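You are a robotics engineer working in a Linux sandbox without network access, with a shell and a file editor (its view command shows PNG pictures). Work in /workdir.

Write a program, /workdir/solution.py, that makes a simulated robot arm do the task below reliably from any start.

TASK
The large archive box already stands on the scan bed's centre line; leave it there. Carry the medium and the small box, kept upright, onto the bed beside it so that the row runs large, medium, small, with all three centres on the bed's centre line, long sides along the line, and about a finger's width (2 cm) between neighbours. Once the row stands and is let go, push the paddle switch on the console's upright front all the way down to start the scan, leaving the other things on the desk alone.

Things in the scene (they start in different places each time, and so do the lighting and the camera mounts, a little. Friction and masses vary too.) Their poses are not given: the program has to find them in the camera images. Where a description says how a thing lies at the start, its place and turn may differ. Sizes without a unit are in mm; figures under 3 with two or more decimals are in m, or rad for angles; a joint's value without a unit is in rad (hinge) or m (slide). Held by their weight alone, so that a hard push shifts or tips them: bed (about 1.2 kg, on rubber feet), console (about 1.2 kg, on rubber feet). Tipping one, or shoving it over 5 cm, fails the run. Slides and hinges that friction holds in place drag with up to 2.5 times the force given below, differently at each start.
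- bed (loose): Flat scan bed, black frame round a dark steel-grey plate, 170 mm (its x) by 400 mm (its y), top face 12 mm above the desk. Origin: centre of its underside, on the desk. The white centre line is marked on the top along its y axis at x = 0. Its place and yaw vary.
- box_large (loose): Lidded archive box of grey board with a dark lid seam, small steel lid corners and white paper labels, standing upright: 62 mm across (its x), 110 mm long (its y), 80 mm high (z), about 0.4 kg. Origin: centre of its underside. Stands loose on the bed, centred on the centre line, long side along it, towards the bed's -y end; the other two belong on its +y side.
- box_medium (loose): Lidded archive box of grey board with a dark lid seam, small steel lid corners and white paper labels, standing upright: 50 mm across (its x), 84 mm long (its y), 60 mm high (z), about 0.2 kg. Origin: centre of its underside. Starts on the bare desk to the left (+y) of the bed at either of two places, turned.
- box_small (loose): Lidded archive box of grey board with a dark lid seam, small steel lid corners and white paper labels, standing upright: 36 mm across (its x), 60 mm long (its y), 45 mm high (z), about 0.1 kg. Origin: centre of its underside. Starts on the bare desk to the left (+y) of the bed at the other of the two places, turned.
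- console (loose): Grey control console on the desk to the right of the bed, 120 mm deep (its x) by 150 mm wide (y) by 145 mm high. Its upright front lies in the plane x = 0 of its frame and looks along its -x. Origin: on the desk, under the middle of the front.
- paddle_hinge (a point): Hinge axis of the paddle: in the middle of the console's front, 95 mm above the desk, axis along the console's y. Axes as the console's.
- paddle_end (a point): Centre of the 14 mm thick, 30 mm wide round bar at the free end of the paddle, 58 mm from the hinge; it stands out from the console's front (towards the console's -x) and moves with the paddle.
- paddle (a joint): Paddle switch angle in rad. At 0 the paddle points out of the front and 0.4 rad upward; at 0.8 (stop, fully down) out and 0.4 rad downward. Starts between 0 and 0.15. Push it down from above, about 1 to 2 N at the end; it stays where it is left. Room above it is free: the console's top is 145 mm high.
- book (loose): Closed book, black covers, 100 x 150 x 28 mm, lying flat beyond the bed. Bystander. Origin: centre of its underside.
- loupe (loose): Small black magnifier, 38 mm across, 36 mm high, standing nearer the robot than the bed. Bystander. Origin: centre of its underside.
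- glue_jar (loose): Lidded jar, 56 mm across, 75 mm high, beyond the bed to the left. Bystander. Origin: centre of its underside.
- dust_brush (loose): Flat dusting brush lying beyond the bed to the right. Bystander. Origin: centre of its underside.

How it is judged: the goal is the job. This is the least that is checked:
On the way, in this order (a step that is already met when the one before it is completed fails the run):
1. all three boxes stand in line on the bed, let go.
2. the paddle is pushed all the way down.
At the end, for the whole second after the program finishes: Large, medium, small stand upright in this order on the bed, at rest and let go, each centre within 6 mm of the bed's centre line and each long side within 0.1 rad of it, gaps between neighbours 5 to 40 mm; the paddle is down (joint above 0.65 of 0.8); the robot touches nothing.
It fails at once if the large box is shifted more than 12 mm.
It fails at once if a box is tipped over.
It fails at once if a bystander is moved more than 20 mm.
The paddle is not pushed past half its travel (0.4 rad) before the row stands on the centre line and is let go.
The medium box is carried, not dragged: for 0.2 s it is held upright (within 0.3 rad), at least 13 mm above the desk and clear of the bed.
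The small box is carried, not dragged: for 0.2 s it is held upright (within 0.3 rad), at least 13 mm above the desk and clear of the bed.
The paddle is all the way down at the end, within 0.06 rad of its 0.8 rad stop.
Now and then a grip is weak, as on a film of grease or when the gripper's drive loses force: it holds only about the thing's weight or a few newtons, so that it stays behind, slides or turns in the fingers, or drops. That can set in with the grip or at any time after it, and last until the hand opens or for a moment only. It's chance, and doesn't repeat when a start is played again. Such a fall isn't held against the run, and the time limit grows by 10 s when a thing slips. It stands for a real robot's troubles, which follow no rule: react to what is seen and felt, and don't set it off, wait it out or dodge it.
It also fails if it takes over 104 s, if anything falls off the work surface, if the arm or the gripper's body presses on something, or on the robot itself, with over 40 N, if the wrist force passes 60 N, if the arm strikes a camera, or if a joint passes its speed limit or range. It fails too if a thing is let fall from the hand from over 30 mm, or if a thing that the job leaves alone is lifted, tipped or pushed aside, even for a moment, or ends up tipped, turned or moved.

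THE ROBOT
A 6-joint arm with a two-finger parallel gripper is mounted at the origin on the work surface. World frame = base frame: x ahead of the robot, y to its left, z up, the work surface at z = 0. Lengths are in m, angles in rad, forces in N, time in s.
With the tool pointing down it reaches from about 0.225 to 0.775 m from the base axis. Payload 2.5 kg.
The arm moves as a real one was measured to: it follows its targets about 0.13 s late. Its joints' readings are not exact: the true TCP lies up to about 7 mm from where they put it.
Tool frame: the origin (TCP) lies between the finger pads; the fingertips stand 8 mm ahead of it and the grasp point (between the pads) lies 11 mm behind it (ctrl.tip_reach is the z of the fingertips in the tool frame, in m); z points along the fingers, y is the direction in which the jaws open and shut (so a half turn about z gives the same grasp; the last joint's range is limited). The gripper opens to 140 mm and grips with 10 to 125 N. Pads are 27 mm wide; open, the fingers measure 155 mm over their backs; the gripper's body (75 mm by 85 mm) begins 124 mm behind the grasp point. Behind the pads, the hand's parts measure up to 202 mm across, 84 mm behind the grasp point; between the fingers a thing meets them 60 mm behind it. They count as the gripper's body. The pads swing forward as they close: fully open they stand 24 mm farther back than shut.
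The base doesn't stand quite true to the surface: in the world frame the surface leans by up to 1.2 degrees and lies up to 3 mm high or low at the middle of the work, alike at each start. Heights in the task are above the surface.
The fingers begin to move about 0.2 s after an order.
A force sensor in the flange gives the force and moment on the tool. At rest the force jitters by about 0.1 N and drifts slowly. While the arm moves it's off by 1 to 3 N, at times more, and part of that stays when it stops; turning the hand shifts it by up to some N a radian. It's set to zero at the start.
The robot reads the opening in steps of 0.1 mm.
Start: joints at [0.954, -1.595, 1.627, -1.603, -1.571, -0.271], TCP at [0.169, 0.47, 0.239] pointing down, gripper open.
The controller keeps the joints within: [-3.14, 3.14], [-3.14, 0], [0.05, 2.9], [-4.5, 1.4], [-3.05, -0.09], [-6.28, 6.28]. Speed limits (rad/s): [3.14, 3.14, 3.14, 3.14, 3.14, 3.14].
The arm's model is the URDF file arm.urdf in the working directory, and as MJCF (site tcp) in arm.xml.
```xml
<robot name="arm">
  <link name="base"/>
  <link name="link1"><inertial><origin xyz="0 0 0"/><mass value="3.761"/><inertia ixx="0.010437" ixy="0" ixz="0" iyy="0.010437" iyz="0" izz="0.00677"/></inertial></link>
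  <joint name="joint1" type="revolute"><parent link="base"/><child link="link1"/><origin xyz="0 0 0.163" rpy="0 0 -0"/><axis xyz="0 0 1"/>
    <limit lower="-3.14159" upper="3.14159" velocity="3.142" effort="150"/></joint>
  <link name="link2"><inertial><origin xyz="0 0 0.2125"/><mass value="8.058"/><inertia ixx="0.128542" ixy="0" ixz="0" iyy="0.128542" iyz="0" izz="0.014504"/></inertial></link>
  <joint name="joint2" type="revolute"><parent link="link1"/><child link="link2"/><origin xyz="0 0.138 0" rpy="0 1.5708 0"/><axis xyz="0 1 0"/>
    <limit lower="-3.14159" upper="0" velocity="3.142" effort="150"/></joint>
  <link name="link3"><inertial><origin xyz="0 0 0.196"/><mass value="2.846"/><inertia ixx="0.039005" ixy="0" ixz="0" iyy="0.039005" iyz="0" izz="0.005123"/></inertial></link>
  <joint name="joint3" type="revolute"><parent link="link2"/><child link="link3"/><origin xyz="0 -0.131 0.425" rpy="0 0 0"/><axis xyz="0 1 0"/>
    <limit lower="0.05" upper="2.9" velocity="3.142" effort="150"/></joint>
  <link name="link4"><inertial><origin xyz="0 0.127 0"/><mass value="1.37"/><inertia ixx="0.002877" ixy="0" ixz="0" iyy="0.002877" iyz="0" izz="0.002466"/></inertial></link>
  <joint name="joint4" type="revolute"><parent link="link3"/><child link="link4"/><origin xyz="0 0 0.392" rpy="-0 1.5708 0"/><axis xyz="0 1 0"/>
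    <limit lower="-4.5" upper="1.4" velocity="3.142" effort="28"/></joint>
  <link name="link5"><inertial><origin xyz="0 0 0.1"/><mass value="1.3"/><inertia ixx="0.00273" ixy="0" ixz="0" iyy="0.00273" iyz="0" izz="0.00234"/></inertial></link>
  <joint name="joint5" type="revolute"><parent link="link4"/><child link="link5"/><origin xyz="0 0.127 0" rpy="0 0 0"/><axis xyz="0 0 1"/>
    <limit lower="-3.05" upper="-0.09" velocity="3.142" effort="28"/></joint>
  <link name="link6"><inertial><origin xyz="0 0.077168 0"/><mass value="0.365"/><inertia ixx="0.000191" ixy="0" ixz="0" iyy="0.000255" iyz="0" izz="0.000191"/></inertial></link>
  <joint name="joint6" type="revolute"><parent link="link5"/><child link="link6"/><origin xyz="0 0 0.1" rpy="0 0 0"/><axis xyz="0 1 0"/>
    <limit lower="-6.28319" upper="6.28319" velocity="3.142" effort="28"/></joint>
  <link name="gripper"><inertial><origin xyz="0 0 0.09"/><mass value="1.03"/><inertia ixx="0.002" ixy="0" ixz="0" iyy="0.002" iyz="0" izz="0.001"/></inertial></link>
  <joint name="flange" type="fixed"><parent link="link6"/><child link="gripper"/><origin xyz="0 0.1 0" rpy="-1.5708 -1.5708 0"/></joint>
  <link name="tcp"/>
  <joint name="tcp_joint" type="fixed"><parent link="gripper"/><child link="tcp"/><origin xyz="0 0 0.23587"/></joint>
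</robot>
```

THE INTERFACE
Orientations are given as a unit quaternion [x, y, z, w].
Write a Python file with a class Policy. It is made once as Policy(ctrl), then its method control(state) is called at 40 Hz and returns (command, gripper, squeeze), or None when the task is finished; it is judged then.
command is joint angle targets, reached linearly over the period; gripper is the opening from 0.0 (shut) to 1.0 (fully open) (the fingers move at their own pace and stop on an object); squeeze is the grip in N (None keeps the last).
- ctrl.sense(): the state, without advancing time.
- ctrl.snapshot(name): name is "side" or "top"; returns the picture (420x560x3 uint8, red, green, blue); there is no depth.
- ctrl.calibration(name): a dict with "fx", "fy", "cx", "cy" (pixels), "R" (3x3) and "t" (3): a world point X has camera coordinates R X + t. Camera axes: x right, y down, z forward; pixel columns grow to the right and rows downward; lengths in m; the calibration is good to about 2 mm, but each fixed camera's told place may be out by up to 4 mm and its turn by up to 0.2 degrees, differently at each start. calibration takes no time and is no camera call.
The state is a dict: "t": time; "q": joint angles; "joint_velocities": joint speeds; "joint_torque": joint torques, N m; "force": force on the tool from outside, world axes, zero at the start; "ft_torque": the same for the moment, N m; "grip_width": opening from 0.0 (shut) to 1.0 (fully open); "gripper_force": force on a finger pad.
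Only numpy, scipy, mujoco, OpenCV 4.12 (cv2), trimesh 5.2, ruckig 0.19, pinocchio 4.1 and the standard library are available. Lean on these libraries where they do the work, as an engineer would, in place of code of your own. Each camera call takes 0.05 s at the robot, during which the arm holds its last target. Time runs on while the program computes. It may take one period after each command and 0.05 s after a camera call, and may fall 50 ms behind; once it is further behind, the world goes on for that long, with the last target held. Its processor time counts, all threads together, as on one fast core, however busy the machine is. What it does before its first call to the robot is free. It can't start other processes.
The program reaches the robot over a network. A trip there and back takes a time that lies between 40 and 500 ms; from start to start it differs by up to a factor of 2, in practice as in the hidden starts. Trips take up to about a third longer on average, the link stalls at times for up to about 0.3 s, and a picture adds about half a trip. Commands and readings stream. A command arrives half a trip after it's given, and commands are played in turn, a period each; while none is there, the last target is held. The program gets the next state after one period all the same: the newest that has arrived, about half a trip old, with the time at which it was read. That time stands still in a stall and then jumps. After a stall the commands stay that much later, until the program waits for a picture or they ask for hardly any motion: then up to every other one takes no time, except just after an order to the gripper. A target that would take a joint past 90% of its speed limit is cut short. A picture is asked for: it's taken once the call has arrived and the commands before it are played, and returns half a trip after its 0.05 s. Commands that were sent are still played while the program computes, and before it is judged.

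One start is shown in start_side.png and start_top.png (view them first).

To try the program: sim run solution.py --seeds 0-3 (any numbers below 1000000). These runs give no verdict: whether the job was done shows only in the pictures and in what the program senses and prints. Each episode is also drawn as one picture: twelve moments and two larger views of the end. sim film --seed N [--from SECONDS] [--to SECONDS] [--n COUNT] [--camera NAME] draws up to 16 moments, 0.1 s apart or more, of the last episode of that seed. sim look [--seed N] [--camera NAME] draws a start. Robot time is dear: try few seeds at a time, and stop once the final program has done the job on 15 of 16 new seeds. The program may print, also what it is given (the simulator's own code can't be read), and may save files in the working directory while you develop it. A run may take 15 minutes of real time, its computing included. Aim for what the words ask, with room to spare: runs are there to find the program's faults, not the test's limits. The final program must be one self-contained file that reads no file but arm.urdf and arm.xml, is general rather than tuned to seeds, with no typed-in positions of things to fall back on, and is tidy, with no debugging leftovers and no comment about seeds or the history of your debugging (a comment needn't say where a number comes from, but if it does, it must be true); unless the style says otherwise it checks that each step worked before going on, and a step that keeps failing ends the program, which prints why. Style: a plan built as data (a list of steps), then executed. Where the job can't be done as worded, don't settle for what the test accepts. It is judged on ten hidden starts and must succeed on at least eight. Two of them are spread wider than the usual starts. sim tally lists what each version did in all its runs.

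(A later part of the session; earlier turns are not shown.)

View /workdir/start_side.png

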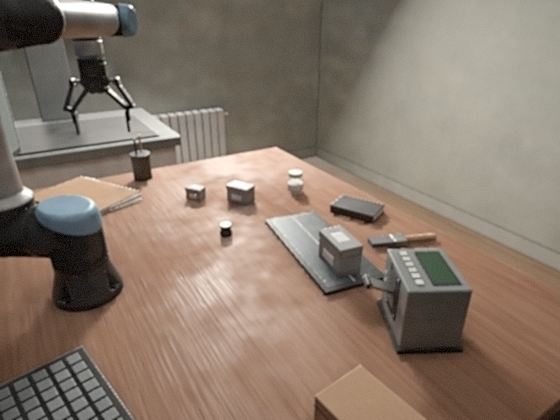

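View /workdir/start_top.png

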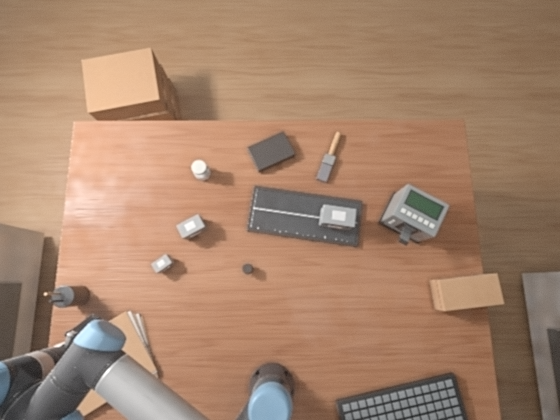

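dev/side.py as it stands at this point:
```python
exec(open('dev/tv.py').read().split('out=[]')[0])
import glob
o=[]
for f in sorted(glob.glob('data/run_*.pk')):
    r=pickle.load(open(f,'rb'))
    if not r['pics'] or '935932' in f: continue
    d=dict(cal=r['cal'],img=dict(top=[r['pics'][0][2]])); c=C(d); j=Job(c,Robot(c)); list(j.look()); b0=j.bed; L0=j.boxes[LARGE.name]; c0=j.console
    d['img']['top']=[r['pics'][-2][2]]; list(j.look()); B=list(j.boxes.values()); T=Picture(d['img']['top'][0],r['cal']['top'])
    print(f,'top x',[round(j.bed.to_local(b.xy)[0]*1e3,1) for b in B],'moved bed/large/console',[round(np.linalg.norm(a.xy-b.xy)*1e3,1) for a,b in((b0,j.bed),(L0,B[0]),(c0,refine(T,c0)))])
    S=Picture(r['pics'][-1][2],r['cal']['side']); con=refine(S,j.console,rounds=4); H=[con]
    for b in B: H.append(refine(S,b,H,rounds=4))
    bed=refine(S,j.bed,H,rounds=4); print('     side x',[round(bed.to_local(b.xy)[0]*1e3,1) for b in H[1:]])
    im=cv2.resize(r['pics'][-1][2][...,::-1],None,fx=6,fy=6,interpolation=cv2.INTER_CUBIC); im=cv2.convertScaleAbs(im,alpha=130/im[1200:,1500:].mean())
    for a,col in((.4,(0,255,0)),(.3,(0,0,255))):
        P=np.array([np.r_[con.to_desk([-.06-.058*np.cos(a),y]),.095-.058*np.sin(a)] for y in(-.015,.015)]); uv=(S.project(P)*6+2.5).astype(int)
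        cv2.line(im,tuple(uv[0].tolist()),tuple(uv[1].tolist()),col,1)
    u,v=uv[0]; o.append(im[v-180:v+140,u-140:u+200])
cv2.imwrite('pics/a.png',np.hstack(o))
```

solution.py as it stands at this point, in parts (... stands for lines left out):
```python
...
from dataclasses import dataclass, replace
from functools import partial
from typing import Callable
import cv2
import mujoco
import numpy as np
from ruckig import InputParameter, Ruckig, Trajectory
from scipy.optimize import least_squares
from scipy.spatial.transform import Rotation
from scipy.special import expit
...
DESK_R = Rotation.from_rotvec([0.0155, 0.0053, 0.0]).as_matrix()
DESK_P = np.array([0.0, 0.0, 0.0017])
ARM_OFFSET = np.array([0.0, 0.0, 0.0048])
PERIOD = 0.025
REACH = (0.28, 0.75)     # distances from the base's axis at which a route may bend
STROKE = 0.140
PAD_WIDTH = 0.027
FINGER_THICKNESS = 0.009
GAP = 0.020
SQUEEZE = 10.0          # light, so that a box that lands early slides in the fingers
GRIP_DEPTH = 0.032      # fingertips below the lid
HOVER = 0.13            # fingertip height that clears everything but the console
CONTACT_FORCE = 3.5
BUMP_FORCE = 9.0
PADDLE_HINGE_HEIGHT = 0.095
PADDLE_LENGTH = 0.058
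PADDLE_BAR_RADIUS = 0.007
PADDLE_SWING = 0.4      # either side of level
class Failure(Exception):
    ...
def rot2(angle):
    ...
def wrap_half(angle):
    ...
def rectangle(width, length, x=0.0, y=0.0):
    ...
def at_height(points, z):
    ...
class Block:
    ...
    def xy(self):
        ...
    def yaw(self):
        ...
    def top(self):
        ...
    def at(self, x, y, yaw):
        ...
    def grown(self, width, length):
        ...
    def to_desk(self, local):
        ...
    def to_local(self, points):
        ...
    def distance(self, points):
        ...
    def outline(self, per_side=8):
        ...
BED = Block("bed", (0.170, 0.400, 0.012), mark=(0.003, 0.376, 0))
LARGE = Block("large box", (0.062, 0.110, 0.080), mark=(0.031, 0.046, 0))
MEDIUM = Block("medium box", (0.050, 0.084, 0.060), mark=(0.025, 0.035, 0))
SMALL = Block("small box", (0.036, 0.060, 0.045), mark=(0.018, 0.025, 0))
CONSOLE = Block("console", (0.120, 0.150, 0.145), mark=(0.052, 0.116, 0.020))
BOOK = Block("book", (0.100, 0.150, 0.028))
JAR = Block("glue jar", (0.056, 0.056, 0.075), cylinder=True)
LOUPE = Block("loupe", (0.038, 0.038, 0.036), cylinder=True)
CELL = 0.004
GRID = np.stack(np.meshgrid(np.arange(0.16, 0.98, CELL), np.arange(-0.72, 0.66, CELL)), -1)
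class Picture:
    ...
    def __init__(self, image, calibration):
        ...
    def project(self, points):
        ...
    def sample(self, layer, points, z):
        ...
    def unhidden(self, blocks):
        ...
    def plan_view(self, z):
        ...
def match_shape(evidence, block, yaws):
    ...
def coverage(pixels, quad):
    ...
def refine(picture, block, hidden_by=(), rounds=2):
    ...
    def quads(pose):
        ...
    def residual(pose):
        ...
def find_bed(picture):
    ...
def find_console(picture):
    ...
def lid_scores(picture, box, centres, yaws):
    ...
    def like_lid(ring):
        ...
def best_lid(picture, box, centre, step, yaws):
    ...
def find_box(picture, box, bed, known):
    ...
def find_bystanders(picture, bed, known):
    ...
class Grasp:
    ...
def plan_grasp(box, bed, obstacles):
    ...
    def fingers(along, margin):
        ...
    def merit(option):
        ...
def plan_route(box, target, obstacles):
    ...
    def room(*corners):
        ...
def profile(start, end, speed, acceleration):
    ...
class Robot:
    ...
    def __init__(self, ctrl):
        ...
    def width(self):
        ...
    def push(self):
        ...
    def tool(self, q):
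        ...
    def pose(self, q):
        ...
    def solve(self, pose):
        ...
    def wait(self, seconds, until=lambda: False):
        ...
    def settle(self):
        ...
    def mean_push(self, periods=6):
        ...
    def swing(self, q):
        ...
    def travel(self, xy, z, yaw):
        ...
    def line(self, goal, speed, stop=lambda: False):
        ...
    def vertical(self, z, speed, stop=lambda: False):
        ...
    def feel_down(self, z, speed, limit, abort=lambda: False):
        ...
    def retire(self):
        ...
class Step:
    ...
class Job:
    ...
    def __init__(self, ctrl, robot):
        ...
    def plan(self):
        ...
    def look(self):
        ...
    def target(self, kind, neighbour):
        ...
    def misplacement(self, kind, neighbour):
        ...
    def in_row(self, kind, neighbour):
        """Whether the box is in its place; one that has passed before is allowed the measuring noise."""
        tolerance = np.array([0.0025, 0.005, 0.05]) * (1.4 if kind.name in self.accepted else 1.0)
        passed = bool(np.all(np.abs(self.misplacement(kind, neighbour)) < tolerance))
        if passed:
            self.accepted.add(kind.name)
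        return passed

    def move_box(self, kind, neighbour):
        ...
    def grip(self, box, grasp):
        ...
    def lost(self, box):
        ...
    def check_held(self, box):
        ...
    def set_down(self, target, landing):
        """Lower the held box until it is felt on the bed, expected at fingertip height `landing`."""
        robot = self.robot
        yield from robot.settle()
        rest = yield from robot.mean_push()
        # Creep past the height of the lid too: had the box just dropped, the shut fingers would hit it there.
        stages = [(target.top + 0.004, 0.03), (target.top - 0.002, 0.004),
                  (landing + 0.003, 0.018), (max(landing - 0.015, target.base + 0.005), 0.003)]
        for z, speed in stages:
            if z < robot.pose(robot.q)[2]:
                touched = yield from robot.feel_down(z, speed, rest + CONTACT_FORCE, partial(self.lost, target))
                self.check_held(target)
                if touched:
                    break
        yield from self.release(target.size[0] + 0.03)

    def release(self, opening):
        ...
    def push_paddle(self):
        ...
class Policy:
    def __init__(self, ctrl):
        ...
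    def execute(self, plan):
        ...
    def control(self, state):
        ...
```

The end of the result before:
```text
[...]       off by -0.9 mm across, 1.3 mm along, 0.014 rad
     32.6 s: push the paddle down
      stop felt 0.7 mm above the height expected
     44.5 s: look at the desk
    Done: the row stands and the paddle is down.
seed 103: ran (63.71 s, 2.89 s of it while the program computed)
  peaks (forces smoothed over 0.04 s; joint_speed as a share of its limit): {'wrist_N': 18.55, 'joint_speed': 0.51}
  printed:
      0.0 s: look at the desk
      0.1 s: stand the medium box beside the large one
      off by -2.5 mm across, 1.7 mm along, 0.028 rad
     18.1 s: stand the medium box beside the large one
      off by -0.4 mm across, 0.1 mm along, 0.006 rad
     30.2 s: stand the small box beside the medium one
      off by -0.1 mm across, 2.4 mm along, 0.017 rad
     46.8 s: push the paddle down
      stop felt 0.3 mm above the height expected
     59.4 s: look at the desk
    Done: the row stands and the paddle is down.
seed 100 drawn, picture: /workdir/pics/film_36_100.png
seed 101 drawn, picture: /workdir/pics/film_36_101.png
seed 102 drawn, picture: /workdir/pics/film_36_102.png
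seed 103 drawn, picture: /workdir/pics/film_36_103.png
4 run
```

```bash
cd /workdir; sed -i 's/(target.top - 0.002, 0.004)/(target.top - 0.006, 0.004)/; s/\[0.0025, 0.005, 0.05\]/[0.0025, 0.005, 0.065]/' solution.py; cat solution.py dev/tail.py > dev/logged.py; mkdir -p data/old; mv data/run_* data/old; sim run dev/logged.py --seeds 100; python dev/side.py | sed 's/np.float64//g'; python - <<'E'
import pickle,glob,numpy as np
np.set_printoptions(suppress=True,linewidth=200,precision=1)
L=pickle.load(open(glob.glob('data/run_*')[0],'rb'))['log']
m=(L[:,6]<-.2)&(L[:,7]<.128)
for l in L[m][::8]: print('%.2f'%l[0],np.r_[l[3]*1e3,l[7]*1e3,l[9:14]])
E
```

View /workdir/pics/a.png

```text
seed 100: ran (59.2 s, 2.18 s of it while the program computed)
  peaks (forces smoothed over 0.04 s; joint_speed as a share of its limit): {'wrist_N': 13.59, 'joint_speed': 0.51}
  printed:
    key 970242
      0.0 s: look at the desk
      0.2 s: stand the medium box beside the large one
      off by -2.9 mm across, 4.9 mm along, 0.008 rad
     18.1 s: stand the medium box beside the large one
      off by 0.0 mm across, -0.1 mm along, -0.006 rad
     28.6 s: stand the small box beside the medium one
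      off by -0.7 mm across, 1.2 mm along, 0.021 rad
     44.1 s: push the paddle down
      stop felt 2.4 mm above the height expected
     54.8 s: look at the desk
    Done: the row stands and the paddle is down.
seed 100 drawn, picture: /workdir/pics/film_37_100.png
1 run
data/run_970242.pk top x [(-0.0), (-0.0), (-0.6)] moved bed/large/console [(0.2), (0.1), (0.1)]
     side x [(0.6), (2.5), (1.8)]
48.46 [119.4 127.9  -2.4   2.    1.    0.    0. ]
48.66 [114.4 122.9  -2.9   1.8   1.3   0.    0. ]
48.86 [109.4 118.3  -2.3   2.6   0.7   0.    0. ]
49.07 [104.4 113.2  -4.2   3.4   2.9  -0.    1. ]
49.27 [ 99.4 108.2  -4.3   2.7   2.8  -0.    0.8]
49.47 [ 94.4 103.2  -4.3   2.9   2.8  -0.    0.7]
49.67 [89.4 98.2 -4.5  3.1  2.4 -0.   0.7]
49.85 [86.4 93.6 -3.8  2.3  2.1  0.   0.6]
50.07 [86.4 88.4 -1.9  0.8  2.5  0.   0.8]
50.26 [86.1 86.8 -2.1  1.2  2.2 -0.   0.7]
50.46 [85.8 86.6 -1.5  1.2  2.5 -0.   0.7]
50.67 [85.5 86.3 -1.5  0.9  2.3 -0.   0.7]
50.87 [85.2 85.9 -1.4  1.   2.7 -0.   0.7]
51.05 [84.9 85.7 -1.7  0.7  2.3 -0.   0.7]
51.27 [84.6 85.3 -1.7  0.8  2.3 -0.   0.7]
51.47 [84.3 85.1 -1.8  0.9  2.2 -0.   0.7]
51.67 [84.  84.8 -2.1  1.   2.3 -0.   0.7]
51.87 [83.7 84.4 -2.5  1.2  3.  -0.   0.7]
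52.07 [83.4 84.1 -1.7  1.5  2.7 -0.   0.7]
52.25 [83.1 83.9 -2.   1.1  2.8 -0.   0.7]
52.44 [82.8 83.6 -1.9  1.3  2.9 -0.   0.7]
52.61 [82.5 83.3 -2.   1.4  2.7 -0.   0.7]
52.87 [82.2 83.  -2.   1.3  2.8 -0.   0.7]
53.04 [81.9 82.7 -2.3  1.   2.3 -0.   0.7]
53.23 [81.6 82.4 -2.1  1.1  2.3 -0.   0.7]
53.45 [81.3 82.1 -2.5  1.5  3.5 -0.   1.2]
53.62 [81.  82.  -2.4  1.7  4.8 -0.   1.9]
53.85 [80.9 81.8 -3.   2.2  6.9 -0.   2.9]
54.02 [89.  81.7 -3.2  2.4  8.2 -0.   3.7]
54.26 [123.4  81.8  -2.6   2.2   6.1  -0.    2.4]
54.42 [163.4  86.7  -3.2   1.   -0.7  -0.    0. ]
54.67 [191.7 124.1  -2.8   2.4  -0.7  -0.    0. ]
```

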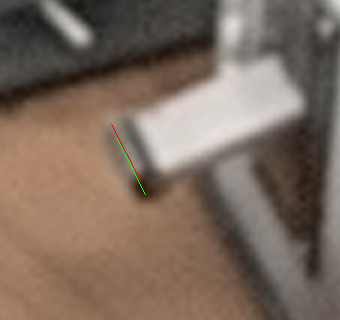

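```bash
cd /workdir; sim run solution.py --seeds 200-203 | grep -v -e "printed" -e ": look at" -e "s: stand" -e "s: push"; sim run solution.py --seeds 204-207 | grep -v -e "printed" -e ": look at" -e "s: stand" -e "s: push"
```

```text
seed 200: ran (60.18 s, 2.74 s of it while the program computed)
  peaks (forces smoothed over 0.04 s; joint_speed as a share of its limit): {'wrist_N': 10.4, 'joint_speed': 0.51}
      off by -5.7 mm across, 4.4 mm along, -0.008 rad
      off by -0.1 mm across, -0.2 mm along, -0.001 rad
      off by -1.1 mm across, 3.1 mm along, -0.002 rad
      stop felt 1.4 mm above the height expected
    Done: the row stands and the paddle is down.
seed 201: ran (52.03 s, 2.77 s of it while the program computed)
  peaks (forces smoothed over 0.04 s; joint_speed as a share of its limit): {'wrist_N': 17.84, 'joint_speed': 0.51}
      off by -1.5 mm across, 2.1 mm along, -0.006 rad
      off by -1.1 mm across, 2.0 mm along, -0.006 rad
      stop felt -0.3 mm above the height expected
    Done: the row stands and the paddle is down.
seed 202: ran (53.52 s, 2.97 s of it while the program computed)
  peaks (forces smoothed over 0.04 s; joint_speed as a share of its limit): {'wrist_N': 12.1, 'joint_speed': 0.51}
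      off by -1.3 mm across, 1.3 mm along, 0.016 rad
      off by -0.3 mm across, 1.8 mm along, -0.000 rad
      stop felt -0.2 mm above the height expected
    Done: the row stands and the paddle is down.
seed 203: ran (65.37 s, 3.0 s of it while the program computed)
  peaks (forces smoothed over 0.04 s; joint_speed as a share of its limit): {'wrist_N': 19.53, 'joint_speed': 0.51}
      off by -2.8 mm across, 6.7 mm along, 0.020 rad
      off by -0.5 mm across, 0.2 mm along, -0.008 rad
      off by -0.5 mm across, 1.6 mm along, -0.012 rad
      stop felt 0.7 mm above the height expected
    Done: the row stands and the paddle is down.
seed 200 drawn, picture: /workdir/pics/film_41_200.png
seed 201 drawn, picture: /workdir/pics/film_41_201.png
seed 202 drawn, picture: /workdir/pics/film_41_202.png
seed 203 drawn, picture: /workdir/pics/film_41_203.png
4 run
seed 204: ran (53.92 s, 2.95 s of it while the program computed)
  peaks (forces smoothed over 0.04 s; joint_speed as a share of its limit): {'wrist_N': 17.47, 'joint_speed': 0.51}
      off by 0.5 mm across, 3.6 mm along, 0.005 rad
      off by -0.4 mm across, 3.3 mm along, 0.009 rad
      stop felt 1.2 mm above the height expected
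    Done: the row stands and the paddle is down.
seed 205: ran (51.38 s, 2.98 s of it while the program computed)
  peaks (forces smoothed over 0.04 s; joint_speed as a share of its limit): {'wrist_N': 23.92, 'joint_speed': 0.51}
      off by -1.7 mm across, 0.6 mm along, -0.008 rad
      off by 0.1 mm across, 1.7 mm along, 0.008 rad
      stop felt 0.1 mm above the height expected
    Done: the row stands and the paddle is down.
seed 206: ran (64.96 s, 2.94 s of it while the program computed)
  peaks (forces smoothed over 0.04 s; joint_speed as a share of its limit): {'wrist_N': 12.01, 'joint_speed': 0.51}
      off by -3.1 mm across, -0.2 mm along, -0.010 rad
      off by 0.2 mm across, -0.1 mm along, -0.004 rad
      off by -0.8 mm across, 3.2 mm along, -0.013 rad
      stop felt 0.0 mm above the height expected
    Done: the row stands and the paddle is down.
seed 207: ran (62.59 s, 2.84 s of it while the program computed)
  peaks (forces smoothed over 0.04 s; joint_speed as a share of its limit): {'wrist_N': 14.22, 'joint_speed': 0.51}
      off by -5.3 mm across, -1.7 mm along, 0.007 rad
      off by -0.1 mm across, -0.5 mm along, -0.004 rad
      off by -0.8 mm across, 2.3 mm along, 0.019 rad
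      stop felt 0.8 mm above the height expected
    Done: the row stands and the paddle is down.
seed 204 drawn, picture: /workdir/pics/film_45_204.png
seed 205 drawn, picture: /workdir/pics/film_45_205.png
seed 206 drawn, picture: /workdir/pics/film_45_206.png
seed 207 drawn, picture: /workdir/pics/film_45_207.png
4 run
```

```bash
cd /workdir; sim run solution.py --seeds 208-211 | grep -v -e "printed" -e ": look at" -e "s: stand" -e "s: push"; sim run solution.py --seeds 212-215 | grep -v -e "printed" -e ": look at" -e "s: stand" -e "s: push"; python - <<'E'
import cv2,glob,numpy as np
o=[]
for i in range(200,216):
    im=cv2.imread(glob.glob(f'pics/film_*_{i}.png')[0])[675:]
    t=np.hstack([im[130:330,170:540],im[170:370,800:1150]]).copy(); cv2.putText(t,str(i),(3,14),0,.5,(0,255,255)); o.append(cv2.resize(t,None,fx=1.25,fy=1.25,interpolation=cv2.INTER_CUBIC))
cv2.imwrite('pics/a.png',np.vstack([np.hstack(o[2*r:2*r+2]) for r in range(8)]))
E
sim tally
```

View /workdir/pics/a.png

```text
seed 208: ran (70.83 s, 3.57 s of it while the program computed)
  peaks (forces smoothed over 0.04 s; joint_speed as a share of its limit): {'wrist_N': 18.28, 'joint_speed': 0.51}
      off by -3.5 mm across, 3.2 mm along, -0.000 rad
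      off by 0.2 mm across, -0.2 mm along, 0.004 rad
      the small box slipped out of the fingers
      off by -0.9 mm across, 1.4 mm along, -0.008 rad
      stop felt 0.2 mm above the height expected
    Done: the row stands and the paddle is down.
seed 209: ran (52.09 s, 2.66 s of it while the program computed)
  peaks (forces smoothed over 0.04 s; joint_speed as a share of its limit): {'wrist_N': 11.95, 'joint_speed': 0.51}
      off by -1.5 mm across, -1.3 mm along, 0.003 rad
      off by -0.4 mm across, 2.7 mm along, 0.006 rad
      stop felt 2.2 mm above the height expected
    Done: the row stands and the paddle is down.
seed 210: ran (51.04 s, 3.17 s of it while the program computed)
  peaks (forces smoothed over 0.04 s; joint_speed as a share of its limit): {'wrist_N': 11.68, 'joint_speed': 0.51}
      off by -2.4 mm across, -2.3 mm along, 0.002 rad
      off by -0.1 mm across, 1.7 mm along, -0.009 rad
      stop felt 1.6 mm above the height expected
    Done: the row stands and the paddle is down.
seed 211: ran (63.43 s, 3.12 s of it while the program computed)
  peaks (forces smoothed over 0.04 s; joint_speed as a share of its limit): {'wrist_N': 14.54, 'joint_speed': 0.51}
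      off by -8.0 mm across, 8.0 mm along, 0.016 rad
      off by -0.1 mm across, 0.7 mm along, -0.022 rad
      off by -0.6 mm across, 2.4 mm along, -0.016 rad
      stop felt 0.0 mm above the height expected
    Done: the row stands and the paddle is down.
seed 208 drawn, picture: /workdir/pics/film_49_208.png
seed 209 drawn, picture: /workdir/pics/film_49_209.png
seed 210 drawn, picture: /workdir/pics/film_49_210.png
seed 211 drawn, picture: /workdir/pics/film_49_211.png
4 run
seed 212: ran (73.43 s, 3.51 s of it while the program computed)
  peaks (forces smoothed over 0.04 s; joint_speed as a share of its limit): {'wrist_N': 14.05, 'joint_speed': 0.51}
      off by 0.4 mm across, 2.1 mm along, -0.007 rad
      the small box slipped out of the fingers
      off by -2.7 mm across, 0.8 mm along, 0.022 rad
      off by 0.9 mm across, 0.1 mm along, 0.010 rad
      stop felt 0.3 mm above the height expected
    Done: the row stands and the paddle is down.
seed 213: ran (62.43 s, 2.93 s of it while the program computed)
  peaks (forces smoothed over 0.04 s; joint_speed as a share of its limit): {'wrist_N': 16.66, 'joint_speed': 0.51}
      off by -5.1 mm across, -4.5 mm along, 0.064 rad
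      off by -1.7 mm across, -0.4 mm along, 0.007 rad
      off by 0.0 mm across, 1.5 mm along, 0.009 rad
      stop felt -0.2 mm above the height expected
    Done: the row stands and the paddle is down.
seed 214: ran (63.37 s, 3.0 s of it while the program computed)
  peaks (forces smoothed over 0.04 s; joint_speed as a share of its limit): {'wrist_N': 12.7, 'joint_speed': 0.51}
      off by -5.1 mm across, 6.0 mm along, 0.001 rad
      off by -0.3 mm across, -0.2 mm along, 0.002 rad
      off by -0.4 mm across, 2.8 mm along, -0.009 rad
      stop felt -0.2 mm above the height expected
    Done: the row stands and the paddle is down.
seed 215: ran (64.84 s, 2.94 s of it while the program computed)
  peaks (forces smoothed over 0.04 s; joint_speed as a share of its limit): {'wrist_N': 16.29, 'joint_speed': 0.51}
      off by -2.9 mm across, -0.2 mm along, 0.006 rad
      off by -0.2 mm across, -0.3 mm along, -0.006 rad
      off by -0.7 mm across, 2.4 mm along, 0.009 rad
      stop felt 0.5 mm above the height expected
    Done: the row stands and the paddle is down.
seed 212 drawn, picture: /workdir/pics/film_53_212.png
seed 213 drawn, picture: /workdir/pics/film_53_213.png
seed 214 drawn, picture: /workdir/pics/film_53_214.png
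seed 215 drawn, picture: /workdir/pics/film_53_215.png
4 run
version 1, dev/capture.py: 2 runs, on seeds 0-1; peak wrist force 0 N, highest fall 0 mm, largest shift of a thing to be left alone 0 mm
version 2, dev/capture.py: 20 runs, on seeds 0-19; peak wrist force 0 N, highest fall 0 mm, largest shift of a thing to be left alone 0 mm
version 3, dev/touch.py: 3 runs, on seeds 9-10,15; peak wrist force 61 N, highest fall 0 mm, largest shift of a thing to be left alone 0 mm
version 4, dev/touch.py: 1 runs, on seeds 13; peak wrist force 12 N, highest fall 0 mm, largest shift of a thing to be left alone 0 mm
version 5, dev/logged.py: 2 runs, on seeds 0-1; peak wrist force 34 N, highest fall 0 mm, largest shift of a thing to be left alone 0 mm
version 6, dev/press.py: 2 runs, on seeds 2-3; peak wrist force 41 N, highest fall 0 mm, largest shift of a thing to be left alone 0 mm
version 7, dev/edge.py: 2 runs, on seeds 4-5; peak wrist force 17 N, highest fall 18 mm, largest shift of a thing to be left alone 0 mm
version 8, solution.py: 4 runs, on seeds 100-103; peak wrist force 19 N, highest fall 0 mm, largest shift of a thing to be left alone 0 mm
version 9, dev/logged.py: 1 runs, on seeds 100; peak wrist force 14 N, highest fall 0 mm, largest shift of a thing to be left alone 0 mm
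version 10, solution.py as it stands: 16 runs, on seeds 200-215; peak wrist force 24 N, highest fall 0 mm, largest shift of a thing to be left alone 0 mm
```

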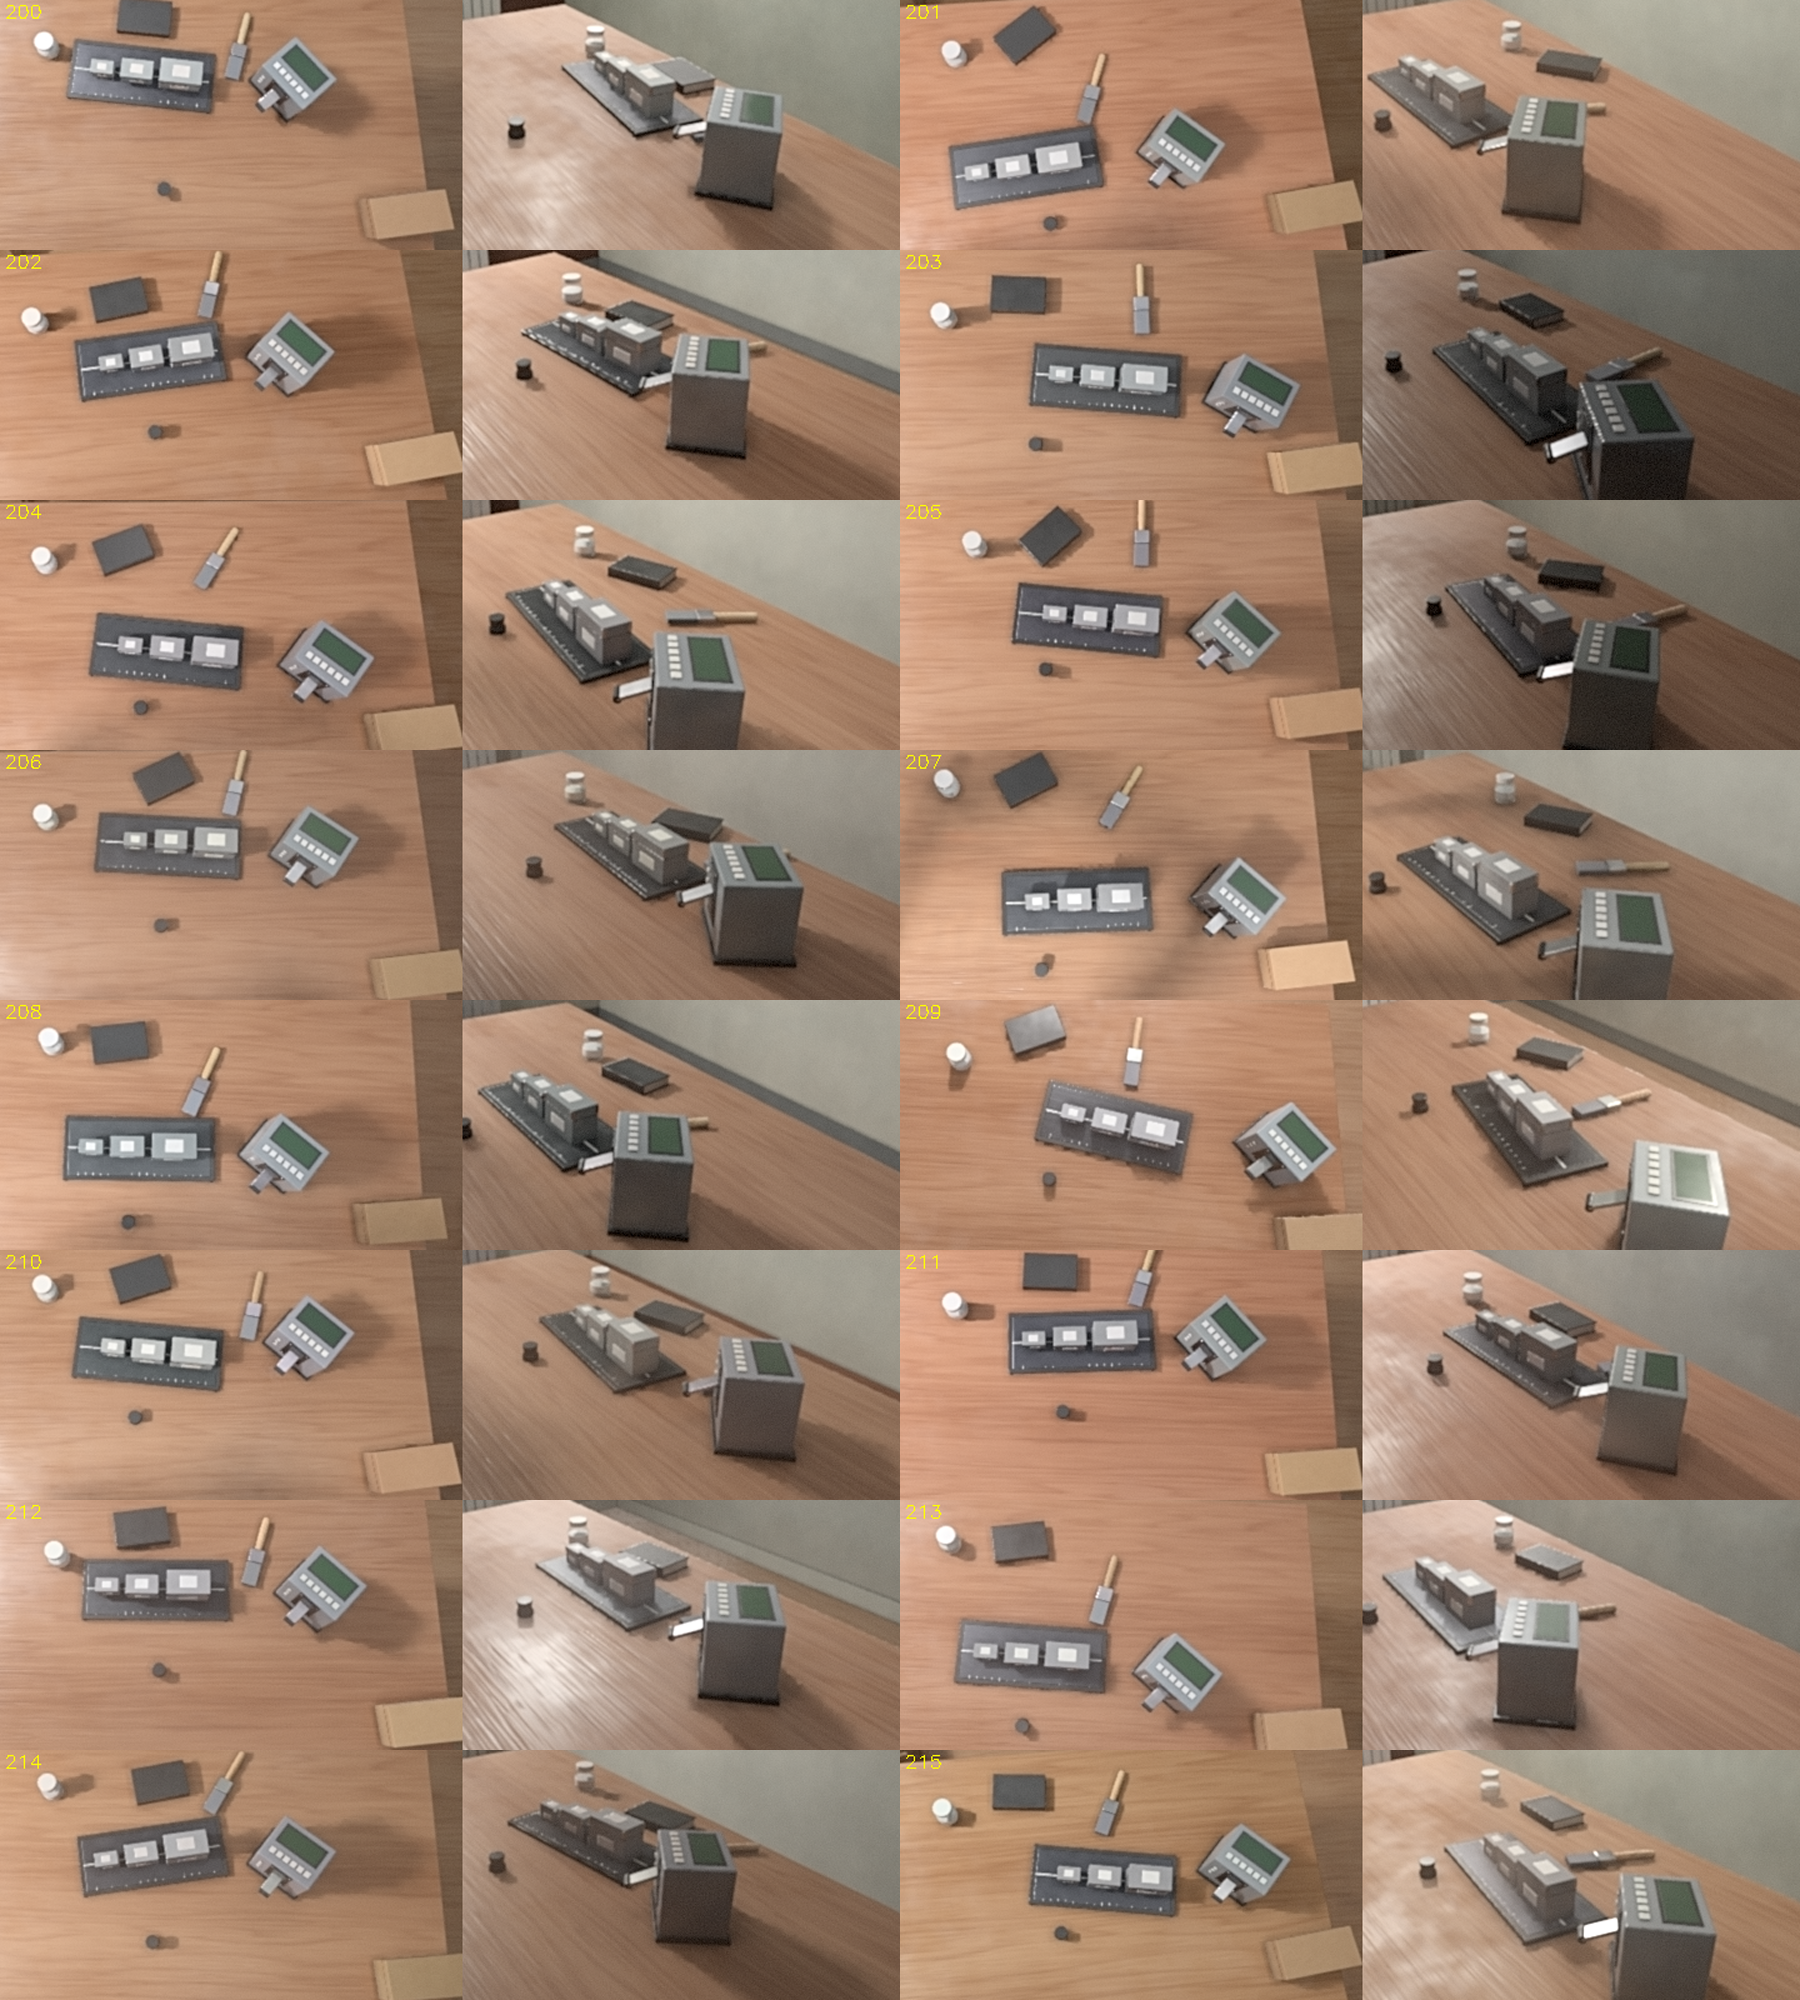

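```bash
cd /workdir; a=$(sim film --seed 208 --from 31 --to 42 --n 12 --camera side | grep -o '/workdir.*png'); b=$(sim film --seed 212 --from 21 --to 32 --n 12 --camera side| grep -o '/workdir.*png'); python -c "
import cv2,numpy as np
cv2.imwrite('pics/a.png',np.vstack([cv2.imread('$a'),cv2.imread('$b')]))"; rm -rf __pycache__; grep -n -i -e seed -e debug -e "open(" solution.py; wc -l solution.py
```

View /workdir/pics/a.png

```text
717 solution.py
```

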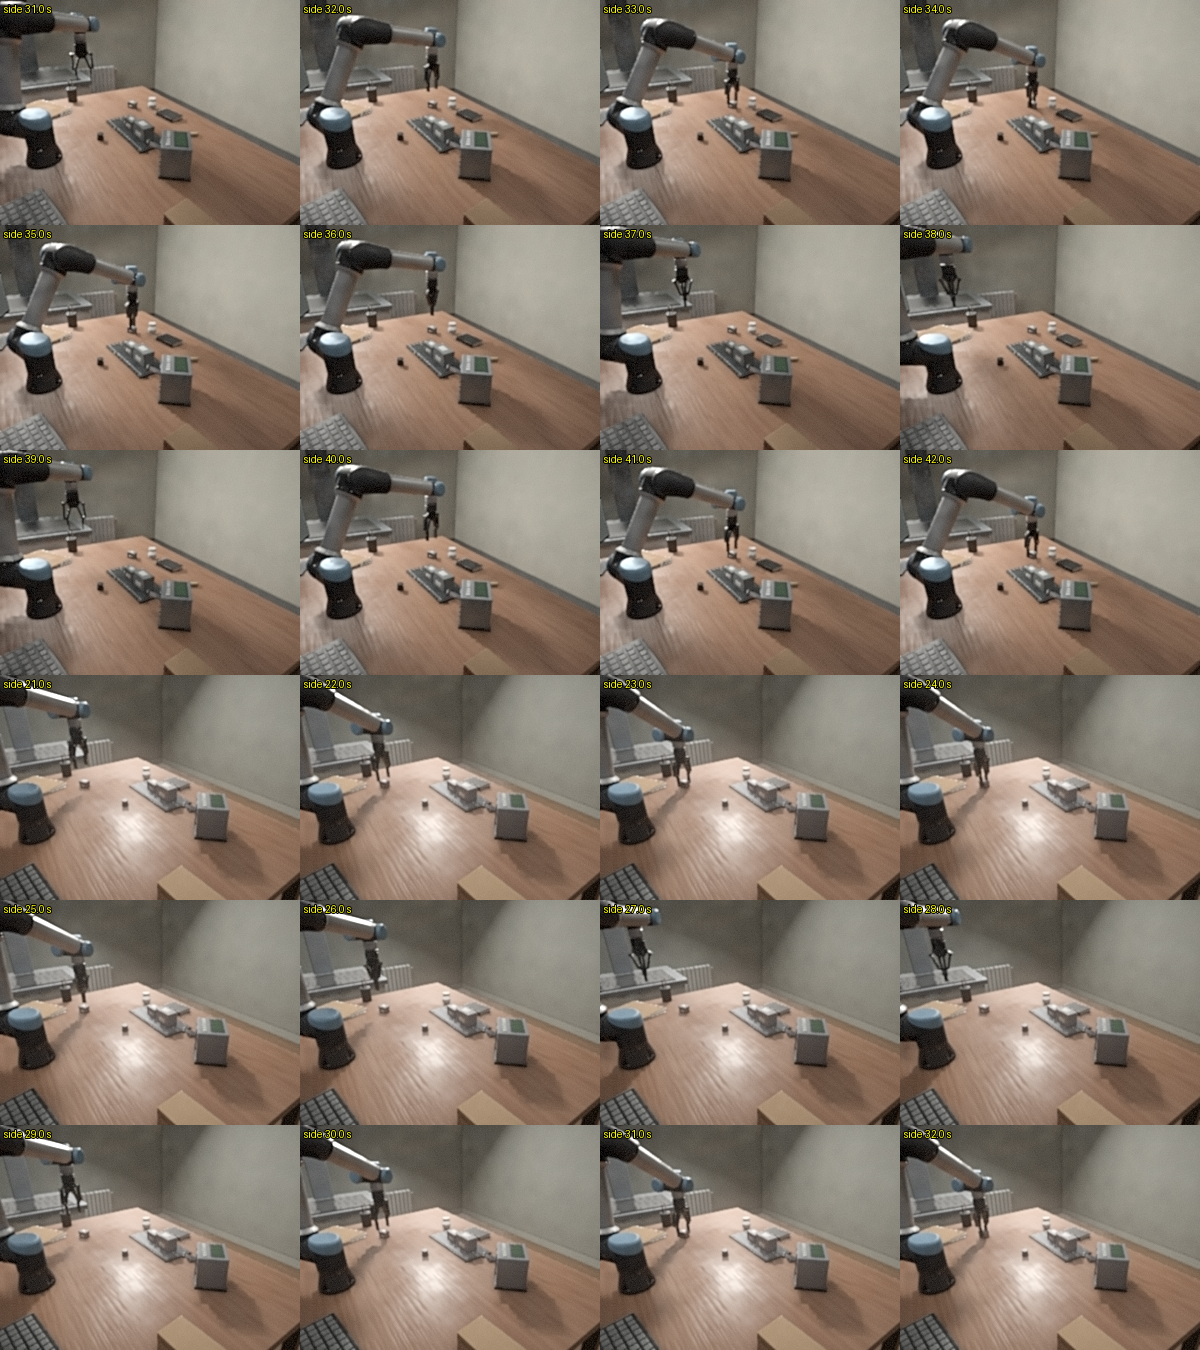

